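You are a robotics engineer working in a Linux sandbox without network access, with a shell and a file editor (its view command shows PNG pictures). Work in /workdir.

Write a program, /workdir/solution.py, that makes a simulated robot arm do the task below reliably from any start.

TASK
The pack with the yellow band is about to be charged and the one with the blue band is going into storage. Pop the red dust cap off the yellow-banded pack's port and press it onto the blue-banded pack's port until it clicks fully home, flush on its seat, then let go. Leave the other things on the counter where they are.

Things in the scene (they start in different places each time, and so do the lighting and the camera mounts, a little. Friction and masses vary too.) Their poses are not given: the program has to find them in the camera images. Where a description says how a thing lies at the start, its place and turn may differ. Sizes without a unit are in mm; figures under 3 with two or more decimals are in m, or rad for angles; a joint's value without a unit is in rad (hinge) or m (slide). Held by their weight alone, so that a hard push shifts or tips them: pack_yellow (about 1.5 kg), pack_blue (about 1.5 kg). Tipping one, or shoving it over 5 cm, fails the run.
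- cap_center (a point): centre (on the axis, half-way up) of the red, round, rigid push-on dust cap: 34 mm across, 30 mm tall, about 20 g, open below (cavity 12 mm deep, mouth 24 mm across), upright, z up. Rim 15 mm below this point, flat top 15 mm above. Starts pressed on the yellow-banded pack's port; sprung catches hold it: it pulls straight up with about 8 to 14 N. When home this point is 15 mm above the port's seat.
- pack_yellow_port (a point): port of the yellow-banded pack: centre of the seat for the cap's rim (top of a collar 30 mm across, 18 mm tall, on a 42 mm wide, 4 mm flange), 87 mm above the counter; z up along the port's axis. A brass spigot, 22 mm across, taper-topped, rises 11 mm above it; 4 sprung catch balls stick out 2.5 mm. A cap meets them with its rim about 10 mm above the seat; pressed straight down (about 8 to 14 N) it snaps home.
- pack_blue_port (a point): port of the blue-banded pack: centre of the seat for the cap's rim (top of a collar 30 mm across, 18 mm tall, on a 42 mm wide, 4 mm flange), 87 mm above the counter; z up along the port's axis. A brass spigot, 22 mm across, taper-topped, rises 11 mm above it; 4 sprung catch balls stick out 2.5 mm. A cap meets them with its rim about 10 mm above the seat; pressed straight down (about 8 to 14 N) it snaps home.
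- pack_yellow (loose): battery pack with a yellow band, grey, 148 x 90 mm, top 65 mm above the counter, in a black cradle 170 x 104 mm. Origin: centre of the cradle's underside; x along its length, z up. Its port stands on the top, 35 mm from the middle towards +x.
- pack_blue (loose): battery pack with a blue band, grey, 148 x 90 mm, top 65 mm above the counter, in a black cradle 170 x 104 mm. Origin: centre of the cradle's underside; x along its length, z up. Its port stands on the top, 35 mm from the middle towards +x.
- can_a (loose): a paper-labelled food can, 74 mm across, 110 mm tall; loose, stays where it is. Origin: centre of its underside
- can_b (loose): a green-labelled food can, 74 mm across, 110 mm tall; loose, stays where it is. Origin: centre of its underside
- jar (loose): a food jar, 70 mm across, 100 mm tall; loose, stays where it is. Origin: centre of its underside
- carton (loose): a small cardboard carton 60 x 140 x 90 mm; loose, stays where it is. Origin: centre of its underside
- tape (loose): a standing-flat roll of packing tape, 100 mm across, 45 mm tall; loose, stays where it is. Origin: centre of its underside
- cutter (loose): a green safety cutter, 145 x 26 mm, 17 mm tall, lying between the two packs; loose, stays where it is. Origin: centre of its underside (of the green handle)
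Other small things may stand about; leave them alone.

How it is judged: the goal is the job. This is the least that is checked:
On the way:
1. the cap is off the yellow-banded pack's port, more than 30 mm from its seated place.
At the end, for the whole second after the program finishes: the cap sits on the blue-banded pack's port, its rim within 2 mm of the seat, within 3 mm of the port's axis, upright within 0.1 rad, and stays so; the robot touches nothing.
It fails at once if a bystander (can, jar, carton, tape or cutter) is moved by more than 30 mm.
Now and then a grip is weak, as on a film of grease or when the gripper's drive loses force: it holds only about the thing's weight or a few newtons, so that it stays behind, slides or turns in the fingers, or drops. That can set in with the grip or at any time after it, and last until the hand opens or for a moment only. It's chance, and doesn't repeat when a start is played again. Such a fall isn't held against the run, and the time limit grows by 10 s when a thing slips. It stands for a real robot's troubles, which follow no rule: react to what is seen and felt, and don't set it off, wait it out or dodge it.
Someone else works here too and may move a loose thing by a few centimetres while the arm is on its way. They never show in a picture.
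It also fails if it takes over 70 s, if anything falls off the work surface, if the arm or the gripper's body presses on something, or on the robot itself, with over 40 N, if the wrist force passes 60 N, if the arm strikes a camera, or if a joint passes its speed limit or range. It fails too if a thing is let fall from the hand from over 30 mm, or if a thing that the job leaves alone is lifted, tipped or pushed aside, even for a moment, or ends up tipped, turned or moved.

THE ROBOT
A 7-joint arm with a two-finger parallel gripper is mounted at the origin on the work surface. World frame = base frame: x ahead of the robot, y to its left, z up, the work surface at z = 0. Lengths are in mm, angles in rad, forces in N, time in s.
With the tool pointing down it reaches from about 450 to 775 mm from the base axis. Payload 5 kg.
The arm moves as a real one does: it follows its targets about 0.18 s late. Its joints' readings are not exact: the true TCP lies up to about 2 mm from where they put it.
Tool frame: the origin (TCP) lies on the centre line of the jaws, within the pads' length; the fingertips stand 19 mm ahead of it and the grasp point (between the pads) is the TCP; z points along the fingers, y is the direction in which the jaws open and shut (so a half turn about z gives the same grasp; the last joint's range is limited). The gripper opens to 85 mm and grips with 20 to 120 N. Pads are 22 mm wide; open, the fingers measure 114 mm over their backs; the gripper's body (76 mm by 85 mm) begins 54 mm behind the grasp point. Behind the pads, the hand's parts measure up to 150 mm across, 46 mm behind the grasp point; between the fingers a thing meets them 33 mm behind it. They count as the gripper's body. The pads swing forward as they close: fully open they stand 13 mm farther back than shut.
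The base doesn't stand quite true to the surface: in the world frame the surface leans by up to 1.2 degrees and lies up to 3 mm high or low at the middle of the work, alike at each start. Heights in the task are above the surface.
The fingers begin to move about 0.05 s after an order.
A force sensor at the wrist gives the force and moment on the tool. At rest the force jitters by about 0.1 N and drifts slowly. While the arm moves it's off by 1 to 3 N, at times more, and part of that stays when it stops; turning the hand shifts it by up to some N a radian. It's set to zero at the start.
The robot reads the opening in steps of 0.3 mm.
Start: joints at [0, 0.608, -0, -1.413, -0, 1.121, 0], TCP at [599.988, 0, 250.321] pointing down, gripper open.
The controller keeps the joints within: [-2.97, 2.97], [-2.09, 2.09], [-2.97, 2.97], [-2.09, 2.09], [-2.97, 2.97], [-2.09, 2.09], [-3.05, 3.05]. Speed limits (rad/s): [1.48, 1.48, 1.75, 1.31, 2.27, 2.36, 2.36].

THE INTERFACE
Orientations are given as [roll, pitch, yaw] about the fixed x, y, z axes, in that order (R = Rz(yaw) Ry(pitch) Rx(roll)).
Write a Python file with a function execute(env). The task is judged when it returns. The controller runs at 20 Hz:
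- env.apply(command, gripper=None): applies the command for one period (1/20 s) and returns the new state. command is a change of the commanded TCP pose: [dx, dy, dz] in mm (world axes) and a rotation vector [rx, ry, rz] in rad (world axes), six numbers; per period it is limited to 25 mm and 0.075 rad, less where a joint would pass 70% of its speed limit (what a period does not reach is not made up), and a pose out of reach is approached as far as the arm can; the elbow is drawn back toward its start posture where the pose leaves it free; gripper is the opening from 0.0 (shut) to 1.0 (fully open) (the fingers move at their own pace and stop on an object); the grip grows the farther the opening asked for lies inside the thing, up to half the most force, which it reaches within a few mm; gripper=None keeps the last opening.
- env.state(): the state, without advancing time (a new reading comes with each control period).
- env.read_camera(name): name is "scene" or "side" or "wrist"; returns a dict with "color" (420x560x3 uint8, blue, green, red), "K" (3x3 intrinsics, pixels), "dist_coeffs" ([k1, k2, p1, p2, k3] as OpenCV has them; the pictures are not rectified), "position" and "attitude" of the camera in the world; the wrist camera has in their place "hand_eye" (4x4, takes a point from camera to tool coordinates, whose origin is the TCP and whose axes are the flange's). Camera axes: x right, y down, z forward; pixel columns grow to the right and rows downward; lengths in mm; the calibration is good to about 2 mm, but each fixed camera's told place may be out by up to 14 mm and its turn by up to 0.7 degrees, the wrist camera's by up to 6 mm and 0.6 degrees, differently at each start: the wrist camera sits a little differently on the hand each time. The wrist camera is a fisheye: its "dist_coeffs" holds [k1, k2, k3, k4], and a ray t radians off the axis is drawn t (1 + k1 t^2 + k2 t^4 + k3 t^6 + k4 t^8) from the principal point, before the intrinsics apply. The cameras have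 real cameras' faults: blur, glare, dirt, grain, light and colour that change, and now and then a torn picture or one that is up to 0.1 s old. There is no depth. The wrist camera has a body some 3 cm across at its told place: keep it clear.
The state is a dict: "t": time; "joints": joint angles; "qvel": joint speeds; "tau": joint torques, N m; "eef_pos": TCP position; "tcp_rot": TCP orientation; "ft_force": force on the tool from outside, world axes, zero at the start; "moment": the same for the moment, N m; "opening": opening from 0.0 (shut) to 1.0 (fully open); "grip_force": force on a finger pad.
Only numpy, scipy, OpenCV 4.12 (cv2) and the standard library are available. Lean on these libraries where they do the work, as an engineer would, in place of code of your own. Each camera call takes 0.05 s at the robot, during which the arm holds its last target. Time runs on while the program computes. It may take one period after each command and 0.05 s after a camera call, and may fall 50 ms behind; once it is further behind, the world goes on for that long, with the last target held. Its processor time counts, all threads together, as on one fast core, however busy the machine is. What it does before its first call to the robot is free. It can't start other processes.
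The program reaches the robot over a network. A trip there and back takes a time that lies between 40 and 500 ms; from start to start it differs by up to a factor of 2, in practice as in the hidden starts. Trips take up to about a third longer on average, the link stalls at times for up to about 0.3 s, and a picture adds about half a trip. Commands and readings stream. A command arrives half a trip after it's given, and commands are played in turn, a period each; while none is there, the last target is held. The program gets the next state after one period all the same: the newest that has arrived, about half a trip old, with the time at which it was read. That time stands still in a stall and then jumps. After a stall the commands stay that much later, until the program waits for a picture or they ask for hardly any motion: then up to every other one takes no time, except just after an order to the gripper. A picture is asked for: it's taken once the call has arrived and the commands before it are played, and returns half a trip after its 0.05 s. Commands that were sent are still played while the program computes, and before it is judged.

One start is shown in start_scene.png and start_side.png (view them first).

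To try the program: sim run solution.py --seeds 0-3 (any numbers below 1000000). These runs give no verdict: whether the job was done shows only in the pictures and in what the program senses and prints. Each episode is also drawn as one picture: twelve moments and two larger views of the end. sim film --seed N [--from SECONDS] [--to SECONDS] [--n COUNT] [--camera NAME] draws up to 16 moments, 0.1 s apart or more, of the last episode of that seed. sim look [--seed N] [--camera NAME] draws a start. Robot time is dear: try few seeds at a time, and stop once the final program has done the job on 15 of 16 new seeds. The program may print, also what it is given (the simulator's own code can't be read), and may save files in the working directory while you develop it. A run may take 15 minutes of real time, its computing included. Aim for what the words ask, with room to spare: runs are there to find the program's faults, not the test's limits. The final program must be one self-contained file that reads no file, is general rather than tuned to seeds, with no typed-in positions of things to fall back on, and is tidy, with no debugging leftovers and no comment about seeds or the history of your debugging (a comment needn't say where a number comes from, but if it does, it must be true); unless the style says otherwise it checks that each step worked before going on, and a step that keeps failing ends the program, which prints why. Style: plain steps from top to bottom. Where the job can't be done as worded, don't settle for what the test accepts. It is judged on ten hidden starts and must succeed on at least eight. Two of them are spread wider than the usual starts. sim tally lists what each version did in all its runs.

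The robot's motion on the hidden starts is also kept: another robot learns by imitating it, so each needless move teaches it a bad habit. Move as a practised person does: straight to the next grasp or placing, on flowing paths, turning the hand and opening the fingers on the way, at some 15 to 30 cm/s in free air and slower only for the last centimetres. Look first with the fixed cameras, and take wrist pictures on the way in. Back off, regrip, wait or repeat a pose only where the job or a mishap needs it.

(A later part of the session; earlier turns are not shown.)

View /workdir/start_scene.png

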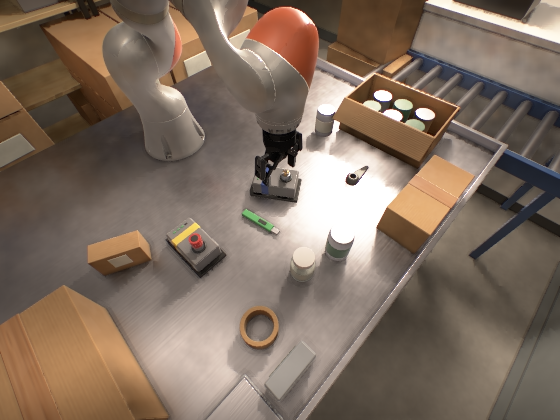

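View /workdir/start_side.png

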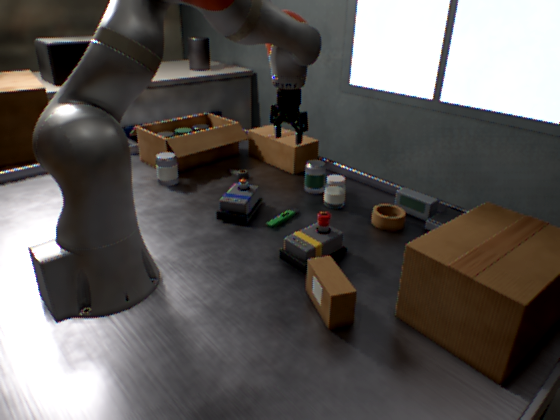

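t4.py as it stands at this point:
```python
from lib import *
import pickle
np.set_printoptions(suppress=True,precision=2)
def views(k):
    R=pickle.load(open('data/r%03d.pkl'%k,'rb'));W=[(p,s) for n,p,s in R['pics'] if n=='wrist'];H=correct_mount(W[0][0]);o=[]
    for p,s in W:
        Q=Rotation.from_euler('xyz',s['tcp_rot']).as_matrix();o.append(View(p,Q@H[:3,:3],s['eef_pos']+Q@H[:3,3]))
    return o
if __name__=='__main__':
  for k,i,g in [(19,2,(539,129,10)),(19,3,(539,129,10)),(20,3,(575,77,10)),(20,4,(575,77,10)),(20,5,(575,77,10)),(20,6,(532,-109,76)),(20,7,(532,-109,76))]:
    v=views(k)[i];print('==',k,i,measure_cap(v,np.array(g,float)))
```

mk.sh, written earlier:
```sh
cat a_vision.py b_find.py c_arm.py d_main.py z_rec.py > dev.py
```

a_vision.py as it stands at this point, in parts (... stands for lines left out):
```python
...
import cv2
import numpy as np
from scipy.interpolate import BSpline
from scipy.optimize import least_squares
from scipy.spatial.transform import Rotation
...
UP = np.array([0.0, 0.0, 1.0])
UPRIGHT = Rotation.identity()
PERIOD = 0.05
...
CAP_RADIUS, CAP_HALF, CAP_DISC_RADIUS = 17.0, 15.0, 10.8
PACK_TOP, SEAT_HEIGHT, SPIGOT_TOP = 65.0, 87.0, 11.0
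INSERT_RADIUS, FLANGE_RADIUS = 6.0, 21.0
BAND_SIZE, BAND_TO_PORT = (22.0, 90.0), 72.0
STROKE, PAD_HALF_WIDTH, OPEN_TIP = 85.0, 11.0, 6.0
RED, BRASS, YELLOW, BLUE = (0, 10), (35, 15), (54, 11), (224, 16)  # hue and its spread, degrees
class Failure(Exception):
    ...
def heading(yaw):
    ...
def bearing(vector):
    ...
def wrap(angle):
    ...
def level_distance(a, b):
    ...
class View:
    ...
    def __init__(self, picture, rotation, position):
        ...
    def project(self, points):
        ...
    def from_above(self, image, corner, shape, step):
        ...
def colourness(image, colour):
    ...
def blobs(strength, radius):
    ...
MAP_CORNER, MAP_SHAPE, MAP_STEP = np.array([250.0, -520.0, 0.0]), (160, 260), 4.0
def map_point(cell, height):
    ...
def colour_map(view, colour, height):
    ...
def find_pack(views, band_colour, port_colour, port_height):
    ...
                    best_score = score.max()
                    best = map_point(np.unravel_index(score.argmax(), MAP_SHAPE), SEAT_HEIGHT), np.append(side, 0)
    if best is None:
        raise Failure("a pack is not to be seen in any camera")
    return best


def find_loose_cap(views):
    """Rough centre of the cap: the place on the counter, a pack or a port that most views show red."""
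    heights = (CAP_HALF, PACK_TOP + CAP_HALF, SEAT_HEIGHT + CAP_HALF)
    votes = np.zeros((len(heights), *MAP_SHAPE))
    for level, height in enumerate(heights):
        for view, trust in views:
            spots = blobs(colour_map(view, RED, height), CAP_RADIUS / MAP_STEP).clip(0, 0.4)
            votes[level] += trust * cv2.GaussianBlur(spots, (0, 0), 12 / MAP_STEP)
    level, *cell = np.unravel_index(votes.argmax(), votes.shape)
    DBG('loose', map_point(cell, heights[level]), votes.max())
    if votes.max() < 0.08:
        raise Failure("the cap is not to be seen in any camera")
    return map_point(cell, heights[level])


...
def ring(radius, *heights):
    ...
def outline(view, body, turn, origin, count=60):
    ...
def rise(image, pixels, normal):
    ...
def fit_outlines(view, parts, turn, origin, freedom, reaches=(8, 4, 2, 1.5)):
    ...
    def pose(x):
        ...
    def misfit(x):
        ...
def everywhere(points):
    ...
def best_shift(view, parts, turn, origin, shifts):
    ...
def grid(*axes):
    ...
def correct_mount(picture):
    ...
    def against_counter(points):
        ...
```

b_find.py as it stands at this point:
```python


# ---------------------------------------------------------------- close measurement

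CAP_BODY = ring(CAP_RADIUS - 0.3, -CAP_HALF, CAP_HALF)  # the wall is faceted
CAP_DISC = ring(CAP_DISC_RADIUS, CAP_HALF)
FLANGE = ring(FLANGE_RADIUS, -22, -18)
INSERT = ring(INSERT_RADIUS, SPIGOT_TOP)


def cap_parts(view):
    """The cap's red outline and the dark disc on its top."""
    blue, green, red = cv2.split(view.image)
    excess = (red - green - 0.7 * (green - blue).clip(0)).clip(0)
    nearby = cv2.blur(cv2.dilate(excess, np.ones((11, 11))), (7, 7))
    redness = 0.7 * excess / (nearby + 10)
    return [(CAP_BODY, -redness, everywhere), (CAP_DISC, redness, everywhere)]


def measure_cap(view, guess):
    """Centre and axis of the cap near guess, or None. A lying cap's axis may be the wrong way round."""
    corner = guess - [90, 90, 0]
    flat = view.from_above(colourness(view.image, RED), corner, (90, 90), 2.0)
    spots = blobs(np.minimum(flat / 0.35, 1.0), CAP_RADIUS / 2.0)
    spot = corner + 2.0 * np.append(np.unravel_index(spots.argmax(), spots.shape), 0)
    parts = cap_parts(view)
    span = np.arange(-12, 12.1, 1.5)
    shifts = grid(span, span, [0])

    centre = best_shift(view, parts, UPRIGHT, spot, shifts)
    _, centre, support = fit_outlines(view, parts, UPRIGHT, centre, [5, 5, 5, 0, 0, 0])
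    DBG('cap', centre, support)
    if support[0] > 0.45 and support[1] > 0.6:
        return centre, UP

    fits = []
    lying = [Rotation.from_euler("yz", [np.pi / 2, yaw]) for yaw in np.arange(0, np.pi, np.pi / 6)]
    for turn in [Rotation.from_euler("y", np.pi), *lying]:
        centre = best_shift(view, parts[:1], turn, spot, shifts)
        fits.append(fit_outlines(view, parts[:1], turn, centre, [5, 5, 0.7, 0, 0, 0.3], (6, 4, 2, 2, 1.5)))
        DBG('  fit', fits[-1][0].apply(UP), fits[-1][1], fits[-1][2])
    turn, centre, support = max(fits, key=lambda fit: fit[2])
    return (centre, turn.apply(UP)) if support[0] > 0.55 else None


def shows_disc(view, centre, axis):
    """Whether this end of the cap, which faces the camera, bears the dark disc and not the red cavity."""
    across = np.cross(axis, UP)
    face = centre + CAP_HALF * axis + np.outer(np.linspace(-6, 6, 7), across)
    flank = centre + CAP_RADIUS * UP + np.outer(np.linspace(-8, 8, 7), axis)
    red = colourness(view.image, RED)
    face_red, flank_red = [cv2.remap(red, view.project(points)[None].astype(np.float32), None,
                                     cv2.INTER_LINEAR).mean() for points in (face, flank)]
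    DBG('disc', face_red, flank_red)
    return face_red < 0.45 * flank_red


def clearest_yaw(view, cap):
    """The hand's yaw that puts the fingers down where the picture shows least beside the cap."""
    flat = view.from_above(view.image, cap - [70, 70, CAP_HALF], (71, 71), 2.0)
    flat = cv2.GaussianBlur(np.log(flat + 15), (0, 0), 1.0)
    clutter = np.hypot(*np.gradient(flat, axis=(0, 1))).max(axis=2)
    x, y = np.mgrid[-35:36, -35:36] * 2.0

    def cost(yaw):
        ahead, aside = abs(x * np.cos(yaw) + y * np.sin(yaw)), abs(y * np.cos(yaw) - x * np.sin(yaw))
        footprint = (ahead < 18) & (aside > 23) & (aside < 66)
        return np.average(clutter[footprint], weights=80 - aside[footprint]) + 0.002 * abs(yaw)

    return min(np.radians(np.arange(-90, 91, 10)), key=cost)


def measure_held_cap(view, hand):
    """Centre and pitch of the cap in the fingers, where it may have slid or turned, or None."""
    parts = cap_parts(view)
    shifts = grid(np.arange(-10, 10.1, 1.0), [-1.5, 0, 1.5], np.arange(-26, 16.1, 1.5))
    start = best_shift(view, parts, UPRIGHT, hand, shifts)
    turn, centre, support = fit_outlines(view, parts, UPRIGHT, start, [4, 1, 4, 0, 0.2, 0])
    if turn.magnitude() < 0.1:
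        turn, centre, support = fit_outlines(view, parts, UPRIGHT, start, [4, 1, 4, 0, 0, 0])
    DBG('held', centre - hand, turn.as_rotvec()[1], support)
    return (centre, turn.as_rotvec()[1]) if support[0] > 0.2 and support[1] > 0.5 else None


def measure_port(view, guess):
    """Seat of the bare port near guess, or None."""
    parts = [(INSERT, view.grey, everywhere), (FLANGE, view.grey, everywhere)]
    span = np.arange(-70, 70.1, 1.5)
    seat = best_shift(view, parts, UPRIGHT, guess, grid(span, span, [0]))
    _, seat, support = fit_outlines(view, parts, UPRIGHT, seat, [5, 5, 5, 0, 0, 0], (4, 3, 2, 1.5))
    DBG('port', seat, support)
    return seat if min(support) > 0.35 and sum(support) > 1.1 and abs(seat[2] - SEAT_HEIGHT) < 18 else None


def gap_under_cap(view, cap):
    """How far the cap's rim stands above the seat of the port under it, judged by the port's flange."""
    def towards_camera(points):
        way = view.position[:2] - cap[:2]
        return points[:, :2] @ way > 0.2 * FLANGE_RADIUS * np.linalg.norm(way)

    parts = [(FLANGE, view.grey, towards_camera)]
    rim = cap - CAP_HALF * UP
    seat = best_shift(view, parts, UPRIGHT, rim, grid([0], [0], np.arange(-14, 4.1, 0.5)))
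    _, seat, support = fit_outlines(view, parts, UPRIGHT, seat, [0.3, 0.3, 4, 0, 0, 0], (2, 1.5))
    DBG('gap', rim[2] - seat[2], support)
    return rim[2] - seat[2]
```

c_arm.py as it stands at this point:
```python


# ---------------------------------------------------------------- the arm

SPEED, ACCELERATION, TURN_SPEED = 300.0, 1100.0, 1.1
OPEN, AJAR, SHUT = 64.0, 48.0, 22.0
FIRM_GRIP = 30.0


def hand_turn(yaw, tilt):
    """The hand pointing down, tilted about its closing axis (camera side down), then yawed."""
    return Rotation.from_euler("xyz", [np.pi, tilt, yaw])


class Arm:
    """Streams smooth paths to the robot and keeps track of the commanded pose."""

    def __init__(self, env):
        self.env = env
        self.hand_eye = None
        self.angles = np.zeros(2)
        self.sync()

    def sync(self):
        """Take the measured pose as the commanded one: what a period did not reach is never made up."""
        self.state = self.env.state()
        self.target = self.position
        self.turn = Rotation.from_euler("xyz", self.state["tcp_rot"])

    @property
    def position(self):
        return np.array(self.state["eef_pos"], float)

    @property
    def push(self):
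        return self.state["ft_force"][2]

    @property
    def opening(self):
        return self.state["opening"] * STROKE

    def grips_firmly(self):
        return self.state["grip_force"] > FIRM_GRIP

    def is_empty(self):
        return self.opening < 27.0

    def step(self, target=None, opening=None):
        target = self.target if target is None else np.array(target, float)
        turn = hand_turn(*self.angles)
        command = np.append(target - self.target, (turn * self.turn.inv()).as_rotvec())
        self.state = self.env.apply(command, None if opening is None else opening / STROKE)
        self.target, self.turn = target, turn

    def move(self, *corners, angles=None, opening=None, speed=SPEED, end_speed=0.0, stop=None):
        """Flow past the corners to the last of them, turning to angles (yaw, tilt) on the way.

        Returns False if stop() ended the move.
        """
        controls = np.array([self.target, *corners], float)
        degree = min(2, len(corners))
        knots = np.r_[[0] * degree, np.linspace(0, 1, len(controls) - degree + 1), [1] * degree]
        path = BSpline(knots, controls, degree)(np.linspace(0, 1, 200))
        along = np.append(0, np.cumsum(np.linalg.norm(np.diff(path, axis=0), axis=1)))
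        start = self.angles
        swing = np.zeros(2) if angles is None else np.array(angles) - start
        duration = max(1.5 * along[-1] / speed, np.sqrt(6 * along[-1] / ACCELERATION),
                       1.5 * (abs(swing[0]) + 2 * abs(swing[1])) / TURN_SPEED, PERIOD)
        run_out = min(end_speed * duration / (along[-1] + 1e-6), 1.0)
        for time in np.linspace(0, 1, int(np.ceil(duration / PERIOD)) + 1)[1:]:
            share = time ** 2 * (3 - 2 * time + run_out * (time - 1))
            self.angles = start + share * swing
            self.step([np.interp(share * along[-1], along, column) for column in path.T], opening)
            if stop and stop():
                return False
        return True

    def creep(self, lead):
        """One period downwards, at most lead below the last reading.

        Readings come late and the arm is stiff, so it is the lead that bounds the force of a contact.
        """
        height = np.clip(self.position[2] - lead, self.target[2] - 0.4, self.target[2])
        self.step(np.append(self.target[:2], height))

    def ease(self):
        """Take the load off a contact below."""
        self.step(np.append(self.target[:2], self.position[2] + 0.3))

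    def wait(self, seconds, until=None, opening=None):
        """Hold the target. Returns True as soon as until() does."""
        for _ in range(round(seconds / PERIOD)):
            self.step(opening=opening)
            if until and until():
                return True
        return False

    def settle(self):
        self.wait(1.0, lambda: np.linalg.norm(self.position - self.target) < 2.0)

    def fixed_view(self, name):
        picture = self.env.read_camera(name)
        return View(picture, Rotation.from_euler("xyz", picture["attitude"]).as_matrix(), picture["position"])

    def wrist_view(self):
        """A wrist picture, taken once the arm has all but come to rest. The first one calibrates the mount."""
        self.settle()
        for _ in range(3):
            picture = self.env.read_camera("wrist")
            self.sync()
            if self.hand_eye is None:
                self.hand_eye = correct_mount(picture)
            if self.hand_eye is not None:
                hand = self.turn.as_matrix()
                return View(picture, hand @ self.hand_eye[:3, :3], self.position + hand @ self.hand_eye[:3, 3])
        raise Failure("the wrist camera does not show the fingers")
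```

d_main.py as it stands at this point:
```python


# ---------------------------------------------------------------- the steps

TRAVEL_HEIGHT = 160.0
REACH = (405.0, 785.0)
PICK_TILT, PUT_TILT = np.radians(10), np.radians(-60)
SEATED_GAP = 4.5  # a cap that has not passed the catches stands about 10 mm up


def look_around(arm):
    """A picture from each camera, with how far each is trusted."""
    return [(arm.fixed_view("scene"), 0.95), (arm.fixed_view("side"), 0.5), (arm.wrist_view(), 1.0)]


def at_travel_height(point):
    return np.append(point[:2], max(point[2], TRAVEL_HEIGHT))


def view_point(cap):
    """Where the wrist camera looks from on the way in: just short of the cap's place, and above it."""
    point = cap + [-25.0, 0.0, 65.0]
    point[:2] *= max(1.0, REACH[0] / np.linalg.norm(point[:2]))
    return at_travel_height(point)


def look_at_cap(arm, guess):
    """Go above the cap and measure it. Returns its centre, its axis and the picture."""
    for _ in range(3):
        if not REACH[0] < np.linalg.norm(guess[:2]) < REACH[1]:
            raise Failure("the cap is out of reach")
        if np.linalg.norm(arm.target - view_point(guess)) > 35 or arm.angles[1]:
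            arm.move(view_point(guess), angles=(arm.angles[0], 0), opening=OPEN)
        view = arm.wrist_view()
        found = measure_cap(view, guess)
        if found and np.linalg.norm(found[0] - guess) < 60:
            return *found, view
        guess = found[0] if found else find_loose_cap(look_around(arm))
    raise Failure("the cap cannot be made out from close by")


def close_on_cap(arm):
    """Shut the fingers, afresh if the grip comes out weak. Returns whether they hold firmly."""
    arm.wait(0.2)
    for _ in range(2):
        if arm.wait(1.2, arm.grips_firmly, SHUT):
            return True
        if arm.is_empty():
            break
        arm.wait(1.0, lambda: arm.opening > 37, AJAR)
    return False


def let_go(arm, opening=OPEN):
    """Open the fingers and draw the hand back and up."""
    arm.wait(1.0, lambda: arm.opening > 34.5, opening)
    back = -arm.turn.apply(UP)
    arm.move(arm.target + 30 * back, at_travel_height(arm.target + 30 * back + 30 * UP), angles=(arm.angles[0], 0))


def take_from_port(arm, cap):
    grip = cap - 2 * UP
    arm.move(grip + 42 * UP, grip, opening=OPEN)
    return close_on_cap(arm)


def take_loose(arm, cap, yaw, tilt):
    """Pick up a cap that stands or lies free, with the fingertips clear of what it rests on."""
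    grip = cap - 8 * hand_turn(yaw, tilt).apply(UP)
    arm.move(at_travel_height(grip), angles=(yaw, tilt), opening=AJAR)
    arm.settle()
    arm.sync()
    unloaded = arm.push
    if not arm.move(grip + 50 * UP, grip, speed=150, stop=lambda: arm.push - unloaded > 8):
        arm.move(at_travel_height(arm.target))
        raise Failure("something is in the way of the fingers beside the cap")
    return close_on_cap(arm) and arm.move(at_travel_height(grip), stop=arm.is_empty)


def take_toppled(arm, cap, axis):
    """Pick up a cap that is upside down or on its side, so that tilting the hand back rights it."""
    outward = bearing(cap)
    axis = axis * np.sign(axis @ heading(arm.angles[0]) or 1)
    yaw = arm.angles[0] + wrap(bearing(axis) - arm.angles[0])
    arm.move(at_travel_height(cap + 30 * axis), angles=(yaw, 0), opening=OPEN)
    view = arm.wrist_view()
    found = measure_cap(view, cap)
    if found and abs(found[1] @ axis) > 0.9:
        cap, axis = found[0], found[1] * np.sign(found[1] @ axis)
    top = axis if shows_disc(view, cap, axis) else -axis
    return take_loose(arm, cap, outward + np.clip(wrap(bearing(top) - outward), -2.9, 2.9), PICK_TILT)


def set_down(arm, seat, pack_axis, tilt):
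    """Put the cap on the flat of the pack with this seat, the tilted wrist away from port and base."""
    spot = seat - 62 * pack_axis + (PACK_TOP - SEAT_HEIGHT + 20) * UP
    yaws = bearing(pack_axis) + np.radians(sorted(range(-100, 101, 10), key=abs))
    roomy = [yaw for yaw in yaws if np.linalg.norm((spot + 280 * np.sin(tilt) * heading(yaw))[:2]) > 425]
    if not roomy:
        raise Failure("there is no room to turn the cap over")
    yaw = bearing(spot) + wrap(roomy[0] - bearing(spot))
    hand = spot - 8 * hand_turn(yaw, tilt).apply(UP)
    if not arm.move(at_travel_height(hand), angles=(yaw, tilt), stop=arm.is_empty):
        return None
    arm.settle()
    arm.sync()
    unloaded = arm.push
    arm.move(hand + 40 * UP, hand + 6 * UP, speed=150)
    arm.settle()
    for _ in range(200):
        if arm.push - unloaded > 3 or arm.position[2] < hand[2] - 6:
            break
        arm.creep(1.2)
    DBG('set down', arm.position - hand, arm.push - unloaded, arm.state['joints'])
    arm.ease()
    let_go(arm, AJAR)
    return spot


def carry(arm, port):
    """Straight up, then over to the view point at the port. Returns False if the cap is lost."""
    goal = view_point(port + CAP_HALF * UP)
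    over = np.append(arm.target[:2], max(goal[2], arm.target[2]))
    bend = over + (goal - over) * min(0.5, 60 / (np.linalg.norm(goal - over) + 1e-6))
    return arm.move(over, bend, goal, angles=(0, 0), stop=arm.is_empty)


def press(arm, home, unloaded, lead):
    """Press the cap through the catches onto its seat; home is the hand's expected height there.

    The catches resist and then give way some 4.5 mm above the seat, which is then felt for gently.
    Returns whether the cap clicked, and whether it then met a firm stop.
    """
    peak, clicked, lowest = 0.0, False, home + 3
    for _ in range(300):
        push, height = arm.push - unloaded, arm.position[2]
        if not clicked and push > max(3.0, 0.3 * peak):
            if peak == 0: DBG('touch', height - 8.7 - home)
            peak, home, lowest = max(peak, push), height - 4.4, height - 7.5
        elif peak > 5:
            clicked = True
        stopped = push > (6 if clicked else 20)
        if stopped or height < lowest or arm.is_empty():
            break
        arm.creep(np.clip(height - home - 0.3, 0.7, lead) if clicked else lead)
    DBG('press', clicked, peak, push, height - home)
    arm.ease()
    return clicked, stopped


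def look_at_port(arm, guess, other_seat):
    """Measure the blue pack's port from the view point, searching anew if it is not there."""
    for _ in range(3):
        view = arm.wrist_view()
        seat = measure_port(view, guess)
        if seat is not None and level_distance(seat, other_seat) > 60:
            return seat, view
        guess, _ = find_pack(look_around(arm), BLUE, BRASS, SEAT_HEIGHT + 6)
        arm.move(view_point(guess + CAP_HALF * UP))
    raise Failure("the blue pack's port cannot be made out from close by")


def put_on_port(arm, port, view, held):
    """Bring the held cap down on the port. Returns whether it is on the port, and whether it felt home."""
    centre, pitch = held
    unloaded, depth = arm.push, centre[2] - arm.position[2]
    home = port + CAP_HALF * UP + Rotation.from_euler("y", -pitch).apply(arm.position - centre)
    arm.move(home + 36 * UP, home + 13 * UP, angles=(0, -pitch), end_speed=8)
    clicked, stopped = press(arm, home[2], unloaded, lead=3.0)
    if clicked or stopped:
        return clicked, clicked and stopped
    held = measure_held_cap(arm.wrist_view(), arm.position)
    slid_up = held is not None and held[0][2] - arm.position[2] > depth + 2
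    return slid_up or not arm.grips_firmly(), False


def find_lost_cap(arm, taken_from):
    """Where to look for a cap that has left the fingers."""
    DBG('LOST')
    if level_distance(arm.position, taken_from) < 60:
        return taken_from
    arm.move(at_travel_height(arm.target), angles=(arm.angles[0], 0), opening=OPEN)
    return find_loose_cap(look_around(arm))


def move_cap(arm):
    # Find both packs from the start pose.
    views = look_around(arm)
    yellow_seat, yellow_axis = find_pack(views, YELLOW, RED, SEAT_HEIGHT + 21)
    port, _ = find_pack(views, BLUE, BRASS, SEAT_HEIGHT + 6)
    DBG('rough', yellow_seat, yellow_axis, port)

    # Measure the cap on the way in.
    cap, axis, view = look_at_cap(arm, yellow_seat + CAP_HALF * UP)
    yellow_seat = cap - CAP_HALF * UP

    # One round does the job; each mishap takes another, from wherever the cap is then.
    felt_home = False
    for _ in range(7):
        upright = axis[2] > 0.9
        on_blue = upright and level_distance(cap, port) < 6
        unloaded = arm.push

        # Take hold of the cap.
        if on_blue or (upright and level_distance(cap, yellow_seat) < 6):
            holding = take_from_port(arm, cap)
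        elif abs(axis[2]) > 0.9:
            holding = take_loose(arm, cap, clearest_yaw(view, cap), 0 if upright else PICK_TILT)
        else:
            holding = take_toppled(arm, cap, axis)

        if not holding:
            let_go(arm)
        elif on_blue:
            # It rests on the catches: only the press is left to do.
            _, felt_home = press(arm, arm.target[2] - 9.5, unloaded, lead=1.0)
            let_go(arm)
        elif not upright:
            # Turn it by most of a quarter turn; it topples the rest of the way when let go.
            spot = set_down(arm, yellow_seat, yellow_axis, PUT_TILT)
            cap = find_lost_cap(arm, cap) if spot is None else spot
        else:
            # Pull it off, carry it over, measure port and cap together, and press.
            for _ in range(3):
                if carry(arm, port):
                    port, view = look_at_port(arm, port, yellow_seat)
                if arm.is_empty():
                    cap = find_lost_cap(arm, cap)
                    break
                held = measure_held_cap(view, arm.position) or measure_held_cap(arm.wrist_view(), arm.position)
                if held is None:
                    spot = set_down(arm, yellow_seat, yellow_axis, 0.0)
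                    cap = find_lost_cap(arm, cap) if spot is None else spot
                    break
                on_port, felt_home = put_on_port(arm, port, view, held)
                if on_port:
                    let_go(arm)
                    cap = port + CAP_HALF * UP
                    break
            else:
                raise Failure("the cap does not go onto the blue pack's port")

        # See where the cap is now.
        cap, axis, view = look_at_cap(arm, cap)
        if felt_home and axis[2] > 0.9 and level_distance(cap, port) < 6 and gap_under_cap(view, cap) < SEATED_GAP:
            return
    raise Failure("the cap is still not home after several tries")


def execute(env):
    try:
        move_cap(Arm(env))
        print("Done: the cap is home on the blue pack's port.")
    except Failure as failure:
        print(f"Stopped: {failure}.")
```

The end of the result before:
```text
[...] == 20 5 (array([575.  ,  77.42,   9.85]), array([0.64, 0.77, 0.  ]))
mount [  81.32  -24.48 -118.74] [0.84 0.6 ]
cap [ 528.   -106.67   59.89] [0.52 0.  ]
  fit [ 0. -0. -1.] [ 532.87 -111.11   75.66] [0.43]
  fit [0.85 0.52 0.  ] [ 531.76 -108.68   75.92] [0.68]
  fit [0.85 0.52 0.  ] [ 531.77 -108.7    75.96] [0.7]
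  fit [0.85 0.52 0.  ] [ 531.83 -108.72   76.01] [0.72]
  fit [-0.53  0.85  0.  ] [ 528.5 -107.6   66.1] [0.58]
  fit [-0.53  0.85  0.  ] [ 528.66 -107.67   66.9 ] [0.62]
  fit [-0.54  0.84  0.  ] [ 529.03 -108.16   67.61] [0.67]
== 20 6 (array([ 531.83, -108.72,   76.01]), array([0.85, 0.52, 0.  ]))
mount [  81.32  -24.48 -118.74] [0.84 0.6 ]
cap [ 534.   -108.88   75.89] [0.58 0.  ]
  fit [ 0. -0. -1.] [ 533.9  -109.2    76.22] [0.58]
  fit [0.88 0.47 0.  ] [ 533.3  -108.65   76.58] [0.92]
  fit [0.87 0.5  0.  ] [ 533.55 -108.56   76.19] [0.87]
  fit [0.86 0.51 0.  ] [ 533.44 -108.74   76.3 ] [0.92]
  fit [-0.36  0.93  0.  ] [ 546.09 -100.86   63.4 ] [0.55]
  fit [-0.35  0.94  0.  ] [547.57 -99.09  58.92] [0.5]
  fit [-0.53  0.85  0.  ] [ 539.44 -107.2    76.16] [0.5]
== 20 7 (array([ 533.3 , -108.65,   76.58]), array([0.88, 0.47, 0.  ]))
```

```bash
cd /workdir; python3 - <<'E'
s=open('a_vision.py').read()
s=s.replace('''def find_loose_cap(views):''','''def find_loose_cap(views, seat_height):''').replace('''    heights = (CAP_HALF, PACK_TOP + CAP_HALF, SEAT_HEIGHT + CAP_HALF)
''','''    heights = np.array([0, PACK_TOP, SEAT_HEIGHT]) + CAP_HALF + 1 + seat_height - SEAT_HEIGHT
''')
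open('a_vision.py','w').write(s)
s=open('b_find.py').read()
s=s.replace("if support[0] > 0.45 and support[1] > 0.6:","if support[0] > 0.3 and support[1] > 0.6:")
s=s.replace("key=lambda fit: fit[2])","key=lambda fit: fit[2][0] - abs(fit[1][2] - guess[2]) / 60)")
s=s.replace("if support[0] > 0.55 else None","if support[0] > 0.5 else None")
s=s.replace("if support[0] > 0.2 and support[1] > 0.5 else None","if sum(support) > 0.7 else None")
s=s.replace("        DBG('  fit', fits[-1][0].apply(UP), fits[-1][1], fits[-1][2])\n","").replace("    return (centre, turn.apply(UP)) if","    DBG('  fit', centre, turn.apply(UP), support, [f[2][0] for f in fits])\n    return (centre, turn.apply(UP)) if")
open('b_find.py','w').write(s)
s=open('c_arm.py').read()
s=s.replace("300.0, 1100.0, 1.1","300.0, 1100.0, 1.4")
s=s.replace('''        turn = hand_turn(*self.angles)
        command = np.append(target - self.target, (turn * self.turn.inv()).as_rotvec())
        self.state = self.env.apply(command, None if opening is None else opening / STROKE)
        self.target, self.turn = target, turn
''','''        twist = (hand_turn(*self.angles) * self.turn.inv()).as_rotvec()
        twist /= max(1.0, np.linalg.norm(twist) / (TURN_SPEED * PERIOD))
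        self.state = self.env.apply(np.append(target - self.target, twist),
                                    None if opening is None else opening / STROKE)
        self.target, self.turn = target, Rotation.from_rotvec(twist) * self.turn
''').replace("1.5 * (abs(swing[0]) + 2 * abs(swing[1])) / TURN_SPEED","1.5 * np.hypot(swing[0], 1.6 * swing[1]) / TURN_SPEED")
open('c_arm.py','w').write(s)
E
cat > d_main.py <<'E'


# ---------------------------------------------------------------- the steps

TRAVEL_HEIGHT = 160.0
REACH = (405.0, 785.0)
PORT_GRIP, LOOSE_GRIP = -2.0, 9.0  # how far the grasp point stays behind the cap's centre
PICK_TILT, PUT_TILT = np.radians(10), np.radians(-60)
SEATED_GAP = 4.5  # a cap that has not passed the catches stands about 10 mm up
SIDESTEPS = np.array([[0.0, 30.0, 0.0], [0.0, -30.0, 0.0], [0.0, 0.0, 0.0]])  # past glare or dirt on the lens


def look_around(arm):
    """A picture from each camera, with how far each is trusted."""
    return [(arm.fixed_view("scene"), 0.95), (arm.fixed_view("side"), 0.5), (arm.wrist_view(), 1.0)]


def at_travel_height(point):
    return np.append(point[:2], max(point[2], TRAVEL_HEIGHT))


def view_point(cap):
    """Where the wrist camera looks from on the way in: just short of the cap's place, and above it."""
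    point = cap + [-25.0, 0.0, 65.0]
    point[:2] *= max(1.0, REACH[0] / np.linalg.norm(point[:2]))
    return at_travel_height(point)


def look_at_cap(arm, guess, seat_height):
    """Measure the cap from above, going there if need be. Returns its centre, its axis and the picture."""
    sidestep = np.zeros(3)
    for next_sidestep in SIDESTEPS:
        if not REACH[0] < np.linalg.norm(guess[:2]) < REACH[1]:
            raise Failure("the cap is out of reach")
        if sidestep.any() or np.linalg.norm(arm.target - view_point(guess)) > 55:
            arm.move(view_point(guess) + sidestep, opening=OPEN)
        view = arm.wrist_view()
        found = measure_cap(view, guess)
        if found and np.linalg.norm(found[0] - guess) < 60:
            return *found, view
        guess = found[0] if found else find_loose_cap(look_around(arm), seat_height)
        sidestep = next_sidestep
    raise Failure("the cap cannot be made out from close by")


def look_at_port(arm, guess, yellow_seat):
    """Measure the blue pack's port from its view point. Returns its seat and the picture."""
    for sidestep in SIDESTEPS:
        view = arm.wrist_view()
        seat = measure_port(view, guess)
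        if seat is not None and level_distance(seat, yellow_seat) > 60:
            return seat, view
        guess, _ = find_pack(look_around(arm), BLUE, BRASS, SEAT_HEIGHT + 6)
        arm.move(view_point(guess + CAP_HALF * UP) + sidestep)
    raise Failure("the blue pack's port cannot be made out from close by")


def find_lost_cap(arm, taken_from, seat_height):
    """Where to look for a cap that has left the fingers."""
    DBG('LOST')
    if level_distance(arm.position, taken_from) < 60:
        arm.move(view_point(taken_from), angles=(arm.angles[0], 0), opening=OPEN)
        return taken_from
    arm.move(at_travel_height(arm.target), angles=(arm.angles[0], 0), opening=OPEN)
    return find_loose_cap(look_around(arm), seat_height)


def close_on_cap(arm):
    """Shut the fingers, afresh if the grip comes out weak. Returns whether they hold firmly."""
    arm.wait(0.2)  # the arm trails its target
    for _ in range(2):
        if arm.wait(1.2, arm.grips_firmly, SHUT):
            return True
        if arm.is_empty():
            break
        DBG('weak grasp')
        arm.wait(1.0, lambda: arm.opening > 37, AJAR)
    return False


def let_go(arm):
    """Open the fingers and draw the hand back and up, level again."""
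    if not arm.wait(1.5, lambda: arm.opening > 34.5, OPEN if arm.angles[1] == 0 else AJAR):
        raise Failure("the fingers do not open")
    clear = arm.target - 30 * arm.turn.apply(UP)
    arm.move(clear, at_travel_height(clear + 30 * UP), angles=(arm.angles[0], 0))


def take_from_port(arm, cap):
    grip = cap + PORT_GRIP * UP
    arm.move(grip + 42 * UP, grip, opening=OPEN)
    return close_on_cap(arm)


def take_loose(arm, cap, yaw, tilt):
    """Pick up a cap that stands or lies free, with the fingertips clear of what it rests on."""
    grip = cap - LOOSE_GRIP * hand_turn(yaw, tilt).apply(UP)
    arm.move(at_travel_height(grip), angles=(yaw, tilt), opening=AJAR)
    arm.settle()
    arm.sync()
    unloaded = arm.push
    if not arm.move(grip + 50 * UP, grip, speed=160, stop=lambda: arm.push - unloaded > 8):
        arm.move(at_travel_height(arm.target))
        raise Failure("something is in the way of the fingers beside the cap")
    return close_on_cap(arm) and arm.move(at_travel_height(grip), stop=arm.is_empty)


def take_lying(arm, cap, axis):
    """Look at one end of a lying cap, then pick it up with its top towards the wrist camera."""
    for _ in range(3):
        axis = axis if axis @ heading(arm.angles[0]) > 0 else -axis
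        arm.move(at_travel_height(cap + 105 * axis - arm.turn.apply(arm.hand_eye[:3, 3]) * [1, 1, 0]), opening=OPEN)
        view = arm.wrist_view()
        cap, new_axis = measure_cap(view, cap) or (cap, np.zeros(3))
        if abs(new_axis[2]) > 0.9:
            return False
        if abs(new_axis @ axis) > 0.9:
            end = new_axis * np.sign(new_axis @ axis)
            top = end if shows_disc(view, cap, end) else -end
            return take_loose(arm, cap, bearing(cap) + np.clip(wrap(bearing(top) - bearing(cap)), -2.9, 2.9), PICK_TILT)
        axis = new_axis if new_axis.any() else axis
    raise Failure("it cannot be told which way the fallen cap lies")


def tip_over(arm, seat, pack_axis):
    """Set the held cap down on the flat of a pack, turned by most of a quarter turn; it topples the rest.

    The wrist leans sideways, away from that pack's port. Returns where the cap is, or None if it is lost.
    """
    spot = seat - 62 * pack_axis + (PACK_TOP - SEAT_HEIGHT + CAP_HALF + 1) * UP
    yaw = bearing(spot) + np.copysign(np.radians(80), wrap(bearing(pack_axis) - bearing(spot)))
    hand = spot + 4 * UP - LOOSE_GRIP * hand_turn(yaw, PUT_TILT).apply(UP)
    if not (arm.move(at_travel_height(hand), angles=(yaw, 0), stop=arm.is_empty)
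            and arm.move(hand + 45 * UP, angles=(yaw, PUT_TILT), stop=arm.is_empty)):
        return None
    arm.settle()
    arm.sync()
    unloaded = arm.push
    arm.move(hand + 6 * UP, speed=120)
    for _ in range(100):
        if arm.push - unloaded > 3 or arm.position[2] < hand[2] + 1:
            break
        arm.creep(1.4)
    DBG('set down', arm.position - hand, arm.push - unloaded, arm.state['joints'])
    arm.ease()
    let_go(arm)
    return spot


def carry(arm, port):
    """Straight up, then over to the port's view point. Returns False if the cap is lost on the way."""
    goal = view_point(port + CAP_HALF * UP)
    over = np.append(arm.target[:2], max(goal[2], arm.target[2]))
    bend = over + (goal - over) * min(0.5, 60 / (np.linalg.norm(goal - over) + 1e-6))
    return arm.move(over, bend, goal, angles=(0, 0), stop=arm.is_empty)


def press(arm, home, unloaded, lead):
    """Press the cap through the catches onto its seat; home is the hand's expected height there.

    The catches resist, then give way about 4.5 mm above the seat, which is then felt for gently.
    Returns whether the cap clicked, and whether it met a firm stop.
    """
    peak, clicked, lowest = 0.0, False, home + 3
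    for _ in range(300):
        push, height = arm.push - unloaded, arm.position[2]
        if not clicked and push > max(3.0, 0.3 * peak):
            if peak == 0: DBG('touch', height - 8.7 - home)
            peak, home, lowest = max(peak, push), height - 4.4, height - 7.5
        elif peak > 5:
            clicked = True
        stopped = push > (6 if clicked else 20)
        if stopped or height < lowest or arm.is_empty():
            break
        arm.creep(np.clip(height - home - 0.3, 0.7, lead) if clicked else lead)
    DBG('press', clicked, peak, push, height - home)
    arm.ease()
    return clicked, stopped


def put_on_port(arm, port, view, grip_depth):
    """Bring the held cap down on the port. Returns whether it is on the port, and whether it felt home."""
    held = measure_held_cap(view, arm.position)
    centre, pitch = held or (arm.position - grip_depth * UP, 0.0)
    unloaded, offset = arm.push, centre - arm.position
    home = port + CAP_HALF * UP - Rotation.from_euler("y", -pitch).apply(offset)
    arm.move(home + 36 * UP, home + 13 * UP, angles=(0, -pitch), end_speed=8)
    clicked, stopped = press(arm, home[2], unloaded, lead=3.0 if held else 1.0)
    if clicked or stopped:
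        return clicked, clicked and stopped

    # Nothing firm was felt: either the cap rests on the catches and slides in the fingers, or it missed.
    held = measure_held_cap(arm.wrist_view(), arm.position)
    slid_up = held is not None and held[0][2] - arm.position[2] > offset[2] + 2
    return slid_up or not arm.grips_firmly(), False


def deliver(arm, port, yellow_seat, grip_depth):
    """Carry the cap to the blue port, press it on and let go.

    Returns the port's seat, whether the cap was left on it (or else lost), and whether it felt home.
    """
    for _ in range(3):
        if not carry(arm, port):
            return port, False, False
        port, view = look_at_port(arm, port, yellow_seat)
        if arm.is_empty():
            return port, False, False
        on_port, felt_home = put_on_port(arm, port, view, grip_depth)
        if on_port:
            let_go(arm)
            return port, True, felt_home
    raise Failure("the cap does not go onto the blue pack's port")


def move_cap(arm):
    # Find both packs from the start pose.
    views = look_around(arm)
    yellow_seat, yellow_axis = find_pack(views, YELLOW, RED, SEAT_HEIGHT + 21)
    port, _ = find_pack(views, BLUE, BRASS, SEAT_HEIGHT + 6)
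    DBG('rough', yellow_seat, yellow_axis, port)

    # Measure the cap on the way in.
    cap, axis, view = look_at_cap(arm, yellow_seat + CAP_HALF * UP, SEAT_HEIGHT)
    yellow_seat = cap - CAP_HALF * UP

    # One round does the job; a mishap takes another, from wherever the cap is then.
    for _ in range(6):
        upright = axis[2] > 0.9
        on_a_port = upright and min(level_distance(cap, port), level_distance(cap, yellow_seat)) < 8
        unloaded, felt_home = arm.push, False

        # Take hold of the cap.
        if on_a_port:
            holding = take_from_port(arm, cap)
        elif abs(axis[2]) > 0.9:
            holding = take_loose(arm, cap, clearest_yaw(view, cap), 0 if upright else PICK_TILT)
        else:
            holding = take_lying(arm, cap, axis)

        # Take it on: to the blue port if it is upright, a quarter turn nearer to that if not.
        if not holding:
            let_go(arm)
        elif not upright:
            spot = tip_over(arm, yellow_seat, yellow_axis)
            cap = find_lost_cap(arm, cap, yellow_seat[2]) if spot is None else spot
        elif level_distance(cap, port) < 2.5:
            _, felt_home = press(arm, arm.target[2] - 10, unloaded, lead=1.0)
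            let_go(arm)
        else:
            port, on_port, felt_home = deliver(arm, port, yellow_seat, PORT_GRIP if on_a_port else LOOSE_GRIP)
            cap = port + CAP_HALF * UP if on_port else find_lost_cap(arm, cap, yellow_seat[2])

        # See where it is now: done if it felt home and looks flush on the blue port.
        cap, axis, view = look_at_cap(arm, cap, yellow_seat[2])
        if felt_home and axis[2] > 0.9 and level_distance(cap, port) < 8 and gap_under_cap(view, cap) < SEATED_GAP:
            return
    raise Failure("the cap is still not home after several tries")


def execute(env):
    try:
        move_cap(Arm(env))
        print("Done: the cap is home on the blue pack's port.")
    except Failure as failure:
        print(f"Stopped: {failure}.")
E
sh mk.sh; cat dev.py z_drop.py > devdrop.py; sim run devdrop.py --seeds 18-21 | grep -v -e mount -e rough
(cat a_vision.py b_find.py; echo "def DBG(*a): print(*[np.round(np.array(x,float),2) if isinstance(x,(list,np.ndarray,float)) else x for x in a]) if a[0]!='mount' else 0") > lib.py; cat > t5.py <<'E'
from t4 import *
for k in range(1,17,2):
    v=views(k)
    for i,off in ((1,(-50,0,0)),(2,(-50,120,0)),(2,(-50,-120,0))):
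        g=v[i].position+off; g[2]=87; print(k,i,end=' ');measure_port(v[i],g)
E
python3 t5.py
```

```text
seed 18: ran (28.52 s, 0.75 s of it while the program computed)
  peaks (forces smoothed over 0.04 s; joint_speed as a share of its limit): {'wrist_N': 18.83, 'joint_speed': 0.58}; upsets: ['pack_blue was moved 35 mm at 7.1 s']
  printed:
    data/r6635.pkl
    3.5 cap [ 595.8  -138.92   96.88] [0.93 1.  ]
    8.0 port [527.37 161.79  81.24] [0.92 0.58]
    8.0 LOST
    9.7 loose [530.    76.    10.88] 0.61
    11.5 cap [522.71  68.64   7.39] [0.77 1.  ]
    19.0 port [527.03 161.76  80.61] [0.83 0.63]
    19.0 held [ 1.48  0.19 -6.77] 0.0 [0.52 0.83]
    21.9 touch 0.72
    24.8 press True 7.8 6.09 -1.26
    26.5 cap [526.77 161.9   95.4 ] [0.97 1.  ]
    26.5 gap -0.08 [0.93]
    Done: the cap is home on the blue pack's port.
    weak [(5.5, 6), (6.0, 6), (6.0, 2)] [(6.1, 2), (6.1, 1), (25.3, 5)] 6
seed 19: ran (48.78 s, 1.1 s of it while the program computed)
  peaks (forces smoothed over 0.04 s; joint_speed as a share of its limit): {'wrist_N': 21.04, 'joint_speed': 0.51}
  printed:
    data/r829.pkl
    3.5 cap [ 552.6  -164.42   98.53] [0.93 1.  ]
    8.0 LOST
    9.3 loose [538.    52.    12.53] 0.71
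    11.7 cap [543.24  44.08  -0.95] [0.45 0.  ]
    11.7   fit [545.32  45.31  12.49] [-0.43  0.9   0.  ] [0.67] [0.5  0.65 0.67 0.63 0.67 0.63 0.6 ]
    13.8 cap [546.96  53.93 -11.38] [0.32 0.  ]
    13.8   fit [549.47  47.3   10.74] [0.9  0.43 0.  ] [0.82] [0.52 0.82 0.8  0.8  0.68 0.68 0.87]
    16.2 cap [549.15  48.26  16.21] [0.4 0. ]
    16.2   fit [546.66  47.24  11.16] [0.88 0.48 0.  ] [0.88] [0.4  0.85 0.88 0.88 0.6  0.62 0.58]
    16.2 disc 5.658095e-05 0.5542917
    28.2 set down [0.22 0.04 0.99] 0.37 [ 0.66  1.15 -0.59 -1.65 -0.57  0.97  2.38]
    31.2 cap [ 499.58 -127.04   75.32] [0.78 1.  ]
    37.4 port [457.16 236.32  82.72] [0.97 0.57]
    37.4 held [-2.08 -0.06 -7.85] 0.0 [0.62 0.97]
    41.6 touch -4.65
    44.9 press True 9.12 7.32 0.22
    46.7 cap [457.14 236.56  96.8 ] [0.93 1.  ]
    46.7 gap -0.3 [0.85]
    Done: the cap is home on the blue pack's port.
    weak [(5.8, 6), (28.8, 14), (34.4, 25)] [(42.5, 23), (42.6, 23), (42.6, 23)] 151
seed 20: stopped at 14.94 s: the force at the wrist passed 60 N (14.94 s, 0.68 s of it while the program computed)
  peaks (forces smoothed over 0.04 s; joint_speed as a share of its limit): {'wrist_N': 60.37, 'joint_speed': 0.34}; upsets: ['pack_blue was moved 26 mm at 2.0 s']
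  printed:
    data/r4986.pkl
    3.4 cap [ 471.41 -247.17   98.73] [0.9 1. ]
    7.3 LOST
    8.3 loose [ 578.   -436.     12.73] 0.33
    11.9 cap [ 542.87 -520.37   -1.41] [0.37 0.02]
    11.9   fit [ 546.25 -518.04    8.05] [0.99 0.14 0.  ] [0.88] [0.62 0.85 0.88 0.52 0.68 0.7  0.8 ]
    14.0 cap [ 546.81 -517.46    4.35] [0.4  0.12]
    14.0   fit [ 548.03 -517.09   10.29] [-0.99 -0.13  0.  ] [0.98] [0.5  0.9  0.93 0.7  0.72 0.67 0.98]
    weak [] [] 0
seed 21: ran (45.66 s, 1.14 s of it while the program computed)
  peaks (forces smoothed over 0.04 s; joint_speed as a share of its limit): {'wrist_N': 18.43, 'joint_speed': 0.54}
  printed:
    data/r7626.pkl
    3.4 cap [575.07 254.06  95.39] [0.9 1. ]
    7.1 LOST
    8.1 loose [550.   120.     9.39] 0.51
    10.3 cap [556.45 112.76   2.5 ] [0.48 0.  ]
    10.3   fit [556.29 112.8   10.72] [-0.51  0.86  0.  ] [0.93] [0.55 0.87 0.92 0.9  0.93 0.88 0.85]
    12.2 cap [557.33 114.67   7.02] [0.55 0.03]
    12.2   fit [557.46 114.75   7.08] [-0.51  0.86  0.  ] [1.] [0.52 0.47 0.77 0.37 1.   1.   1.  ]
    12.2 disc 0.48039967 0.45912305
    25.9 set down [0.11 0.15 0.97] 0.46 [ 1.31  1.23 -0.6  -1.42 -0.54  1.03  2.25]
    28.5 cap [513.56 294.11  73.32] [0.63 1.  ]
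    37.0 port [ 616.59 -265.61   83.69] [0.72 0.82]
    37.0 held [ 2.07  0.46 -9.12] 0.0 [0.58 0.82]
    39.8 touch -0.76
    42.2 press True 9.35 7.47 -0.77
    43.8 cap [ 617.03 -265.53   97.94] [0.92 1.  ]
    43.8 gap -0.62 [0.78]
    Done: the cap is home on the blue pack's port.
    weak [(7.1, 0), (32.9, 3)] [(7.1, 0), (32.9, 3)] 2
seed 18 drawn, picture: /workdir/pics/film_31_18.png
seed 19 drawn, picture: /workdir/pics/film_31_19.png
seed 20 drawn, picture: /workdir/pics/film_31_20.png
seed 21 drawn, picture: /workdir/pics/film_31_21.png
4 run
1 1 port [578.85 219.47  58.98] [0.52 0.23]
1 2 port [560.98 -13.32  88.45] [0.52 0.18]
1 2 port [ 457.84 -144.24   77.5 ] [0.57 0.1 ]
3 1 port [ 609.29 -198.04   85.11] [0.28 0.48]
3 2 port [668.42 256.67  76.23] [0.37 0.32]
3 2 port [632.95 -15.4   86.17] [0.53 0.17]
5 1 port [ 582.26 -104.22   81.82] [0.27 0.48]
5 2 port [568.38 448.49  77.96] [0.25 0.17]
5 2 port [538.76 188.32  85.7 ] [0.35 0.27]
7 1 port [532.27 127.31  83.06] [0.23 0.48]
7 2 port [612.37 -92.31 115.46] [0.38 0.18]
7 2 port [ 522.18 -281.07   41.76] [0.43 0.05]
9 1 port [ 659.81 -222.57   85.5 ] [0.23 0.52]
9 2 port [681.55 278.7   82.81] [0.42 0.32]
9 2 port [633.6   97.14  79.29] [0.38 0.08]
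11 1 port [565.72 -22.65  42.14] [0.57 0.42]
11 2 port [519.16 441.44  86.48] [0.55 0.03]
11 2 port [521.32 217.12  57.8 ] [0.45 0.18]
13 1 port [502.46 -81.16  88.32] [0.22 0.57]
13 2 port [556.85 215.36  82.77] [0.95 0.62]
13 2 port [574.12 -25.79  92.48] [0.47 0.1 ]
15 1 port [ 548.02 -138.85   48.98] [0.38 0.27]
15 2 port [691.9  271.89 103.29] [0.57 0.13]
15 2 port [641.46 120.41  75.55] [0.42 0.05]
```

```bash
cd /workdir; cat > z_slip.py <<'E'

_apply = _Env.apply
_S = dict(done=0, up=0)
def _apply2(s, c, g=None):
    st = s.e.state()
    if st['grip_force'] > 30 and st['eef_pos'][2] > 150: _S['up'] = 1
    if _S['up'] and not _S['done'] and st['eef_pos'][2] < 118 and st['ft_force'][2] - _S.setdefault('f', st['ft_force'][2]) > 1.5:
        _S['done'] = 1; g = 35.0 / 85
    return _apply(s, c, g)
_Env.apply = _apply2
E
cat dev.py z_slip.py > devslip.py; sim run devslip.py --seeds 22-23 | grep -v -e mount -e rough
```

View /workdir/pics/film_31_20.png

View /workdir/pics/film_31_21.png

```text
seed 22: ran (21.23 s, 0.47 s of it while the program computed)
  peaks (forces smoothed over 0.04 s; joint_speed as a share of its limit): {'wrist_N': 12.95, 'joint_speed': 0.49}
  printed:
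    data/r8644.pkl
    2.4 cap [686.79 -93.83  94.8 ] [0.93 1.  ]
    6.9 port [493.38 210.01  82.86] [0.92 0.63]
    6.9 held [-0.39  0.09  2.5 ] 0.0 [0.57 0.92]
    10.5 press False 0.0 0.23 2.76
    10.5 held [-0.36 -0.24  7.82] 0.0 [0.53 0.6 ]
    12.0 cap [495.   210.19 105.54] [0.72 0.92]
    14.0 touch 1.03
    18.1 press True 8.99 7.27 -0.58
    19.5 cap [492.7  210.23  95.55] [0.92 1.  ]
    19.5 gap 2.95 [0.81]
    Done: the cap is home on the blue pack's port.
    weak [(18.4, 1)] [(18.4, 1)] 1
seed 23: ran (25.62 s, 0.44 s of it while the program computed)
  peaks (forces smoothed over 0.04 s; joint_speed as a share of its limit): {'wrist_N': 14.87, 'joint_speed': 0.48}; upsets: ['pack_blue was moved 27 mm at 6.7 s']
  printed:
    data/r2366.pkl
    3.1 cap [645.47 250.66  94.34] [0.85 1.  ]
    8.1 port [ 515.54 -152.51   82.68] [0.7  0.88]
    8.1 held [0.47 0.09 2.71] 0.0 [0.48 0.93]
    10.8 touch 0.76
    14.3 press True 7.22 -0.22 -3.11
    15.5 cap [ 514.84 -153.22  106.99] [0.77 1.  ]
    17.5 touch 1.28
    22.3 press True 10.37 7.37 -0.19
    23.8 cap [ 515.49 -152.32   97.8 ] [0.8 1. ]
    23.8 gap -1.52 [0.74]
    Done: the cap is home on the blue pack's port.
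    weak [(11.0, 1), (22.6, 2)] [(11.0, 1), (22.6, 2)] 2
seed 22 drawn, picture: /workdir/pics/film_33_22.png
seed 23 drawn, picture: /workdir/pics/film_33_23.png
2 run
```

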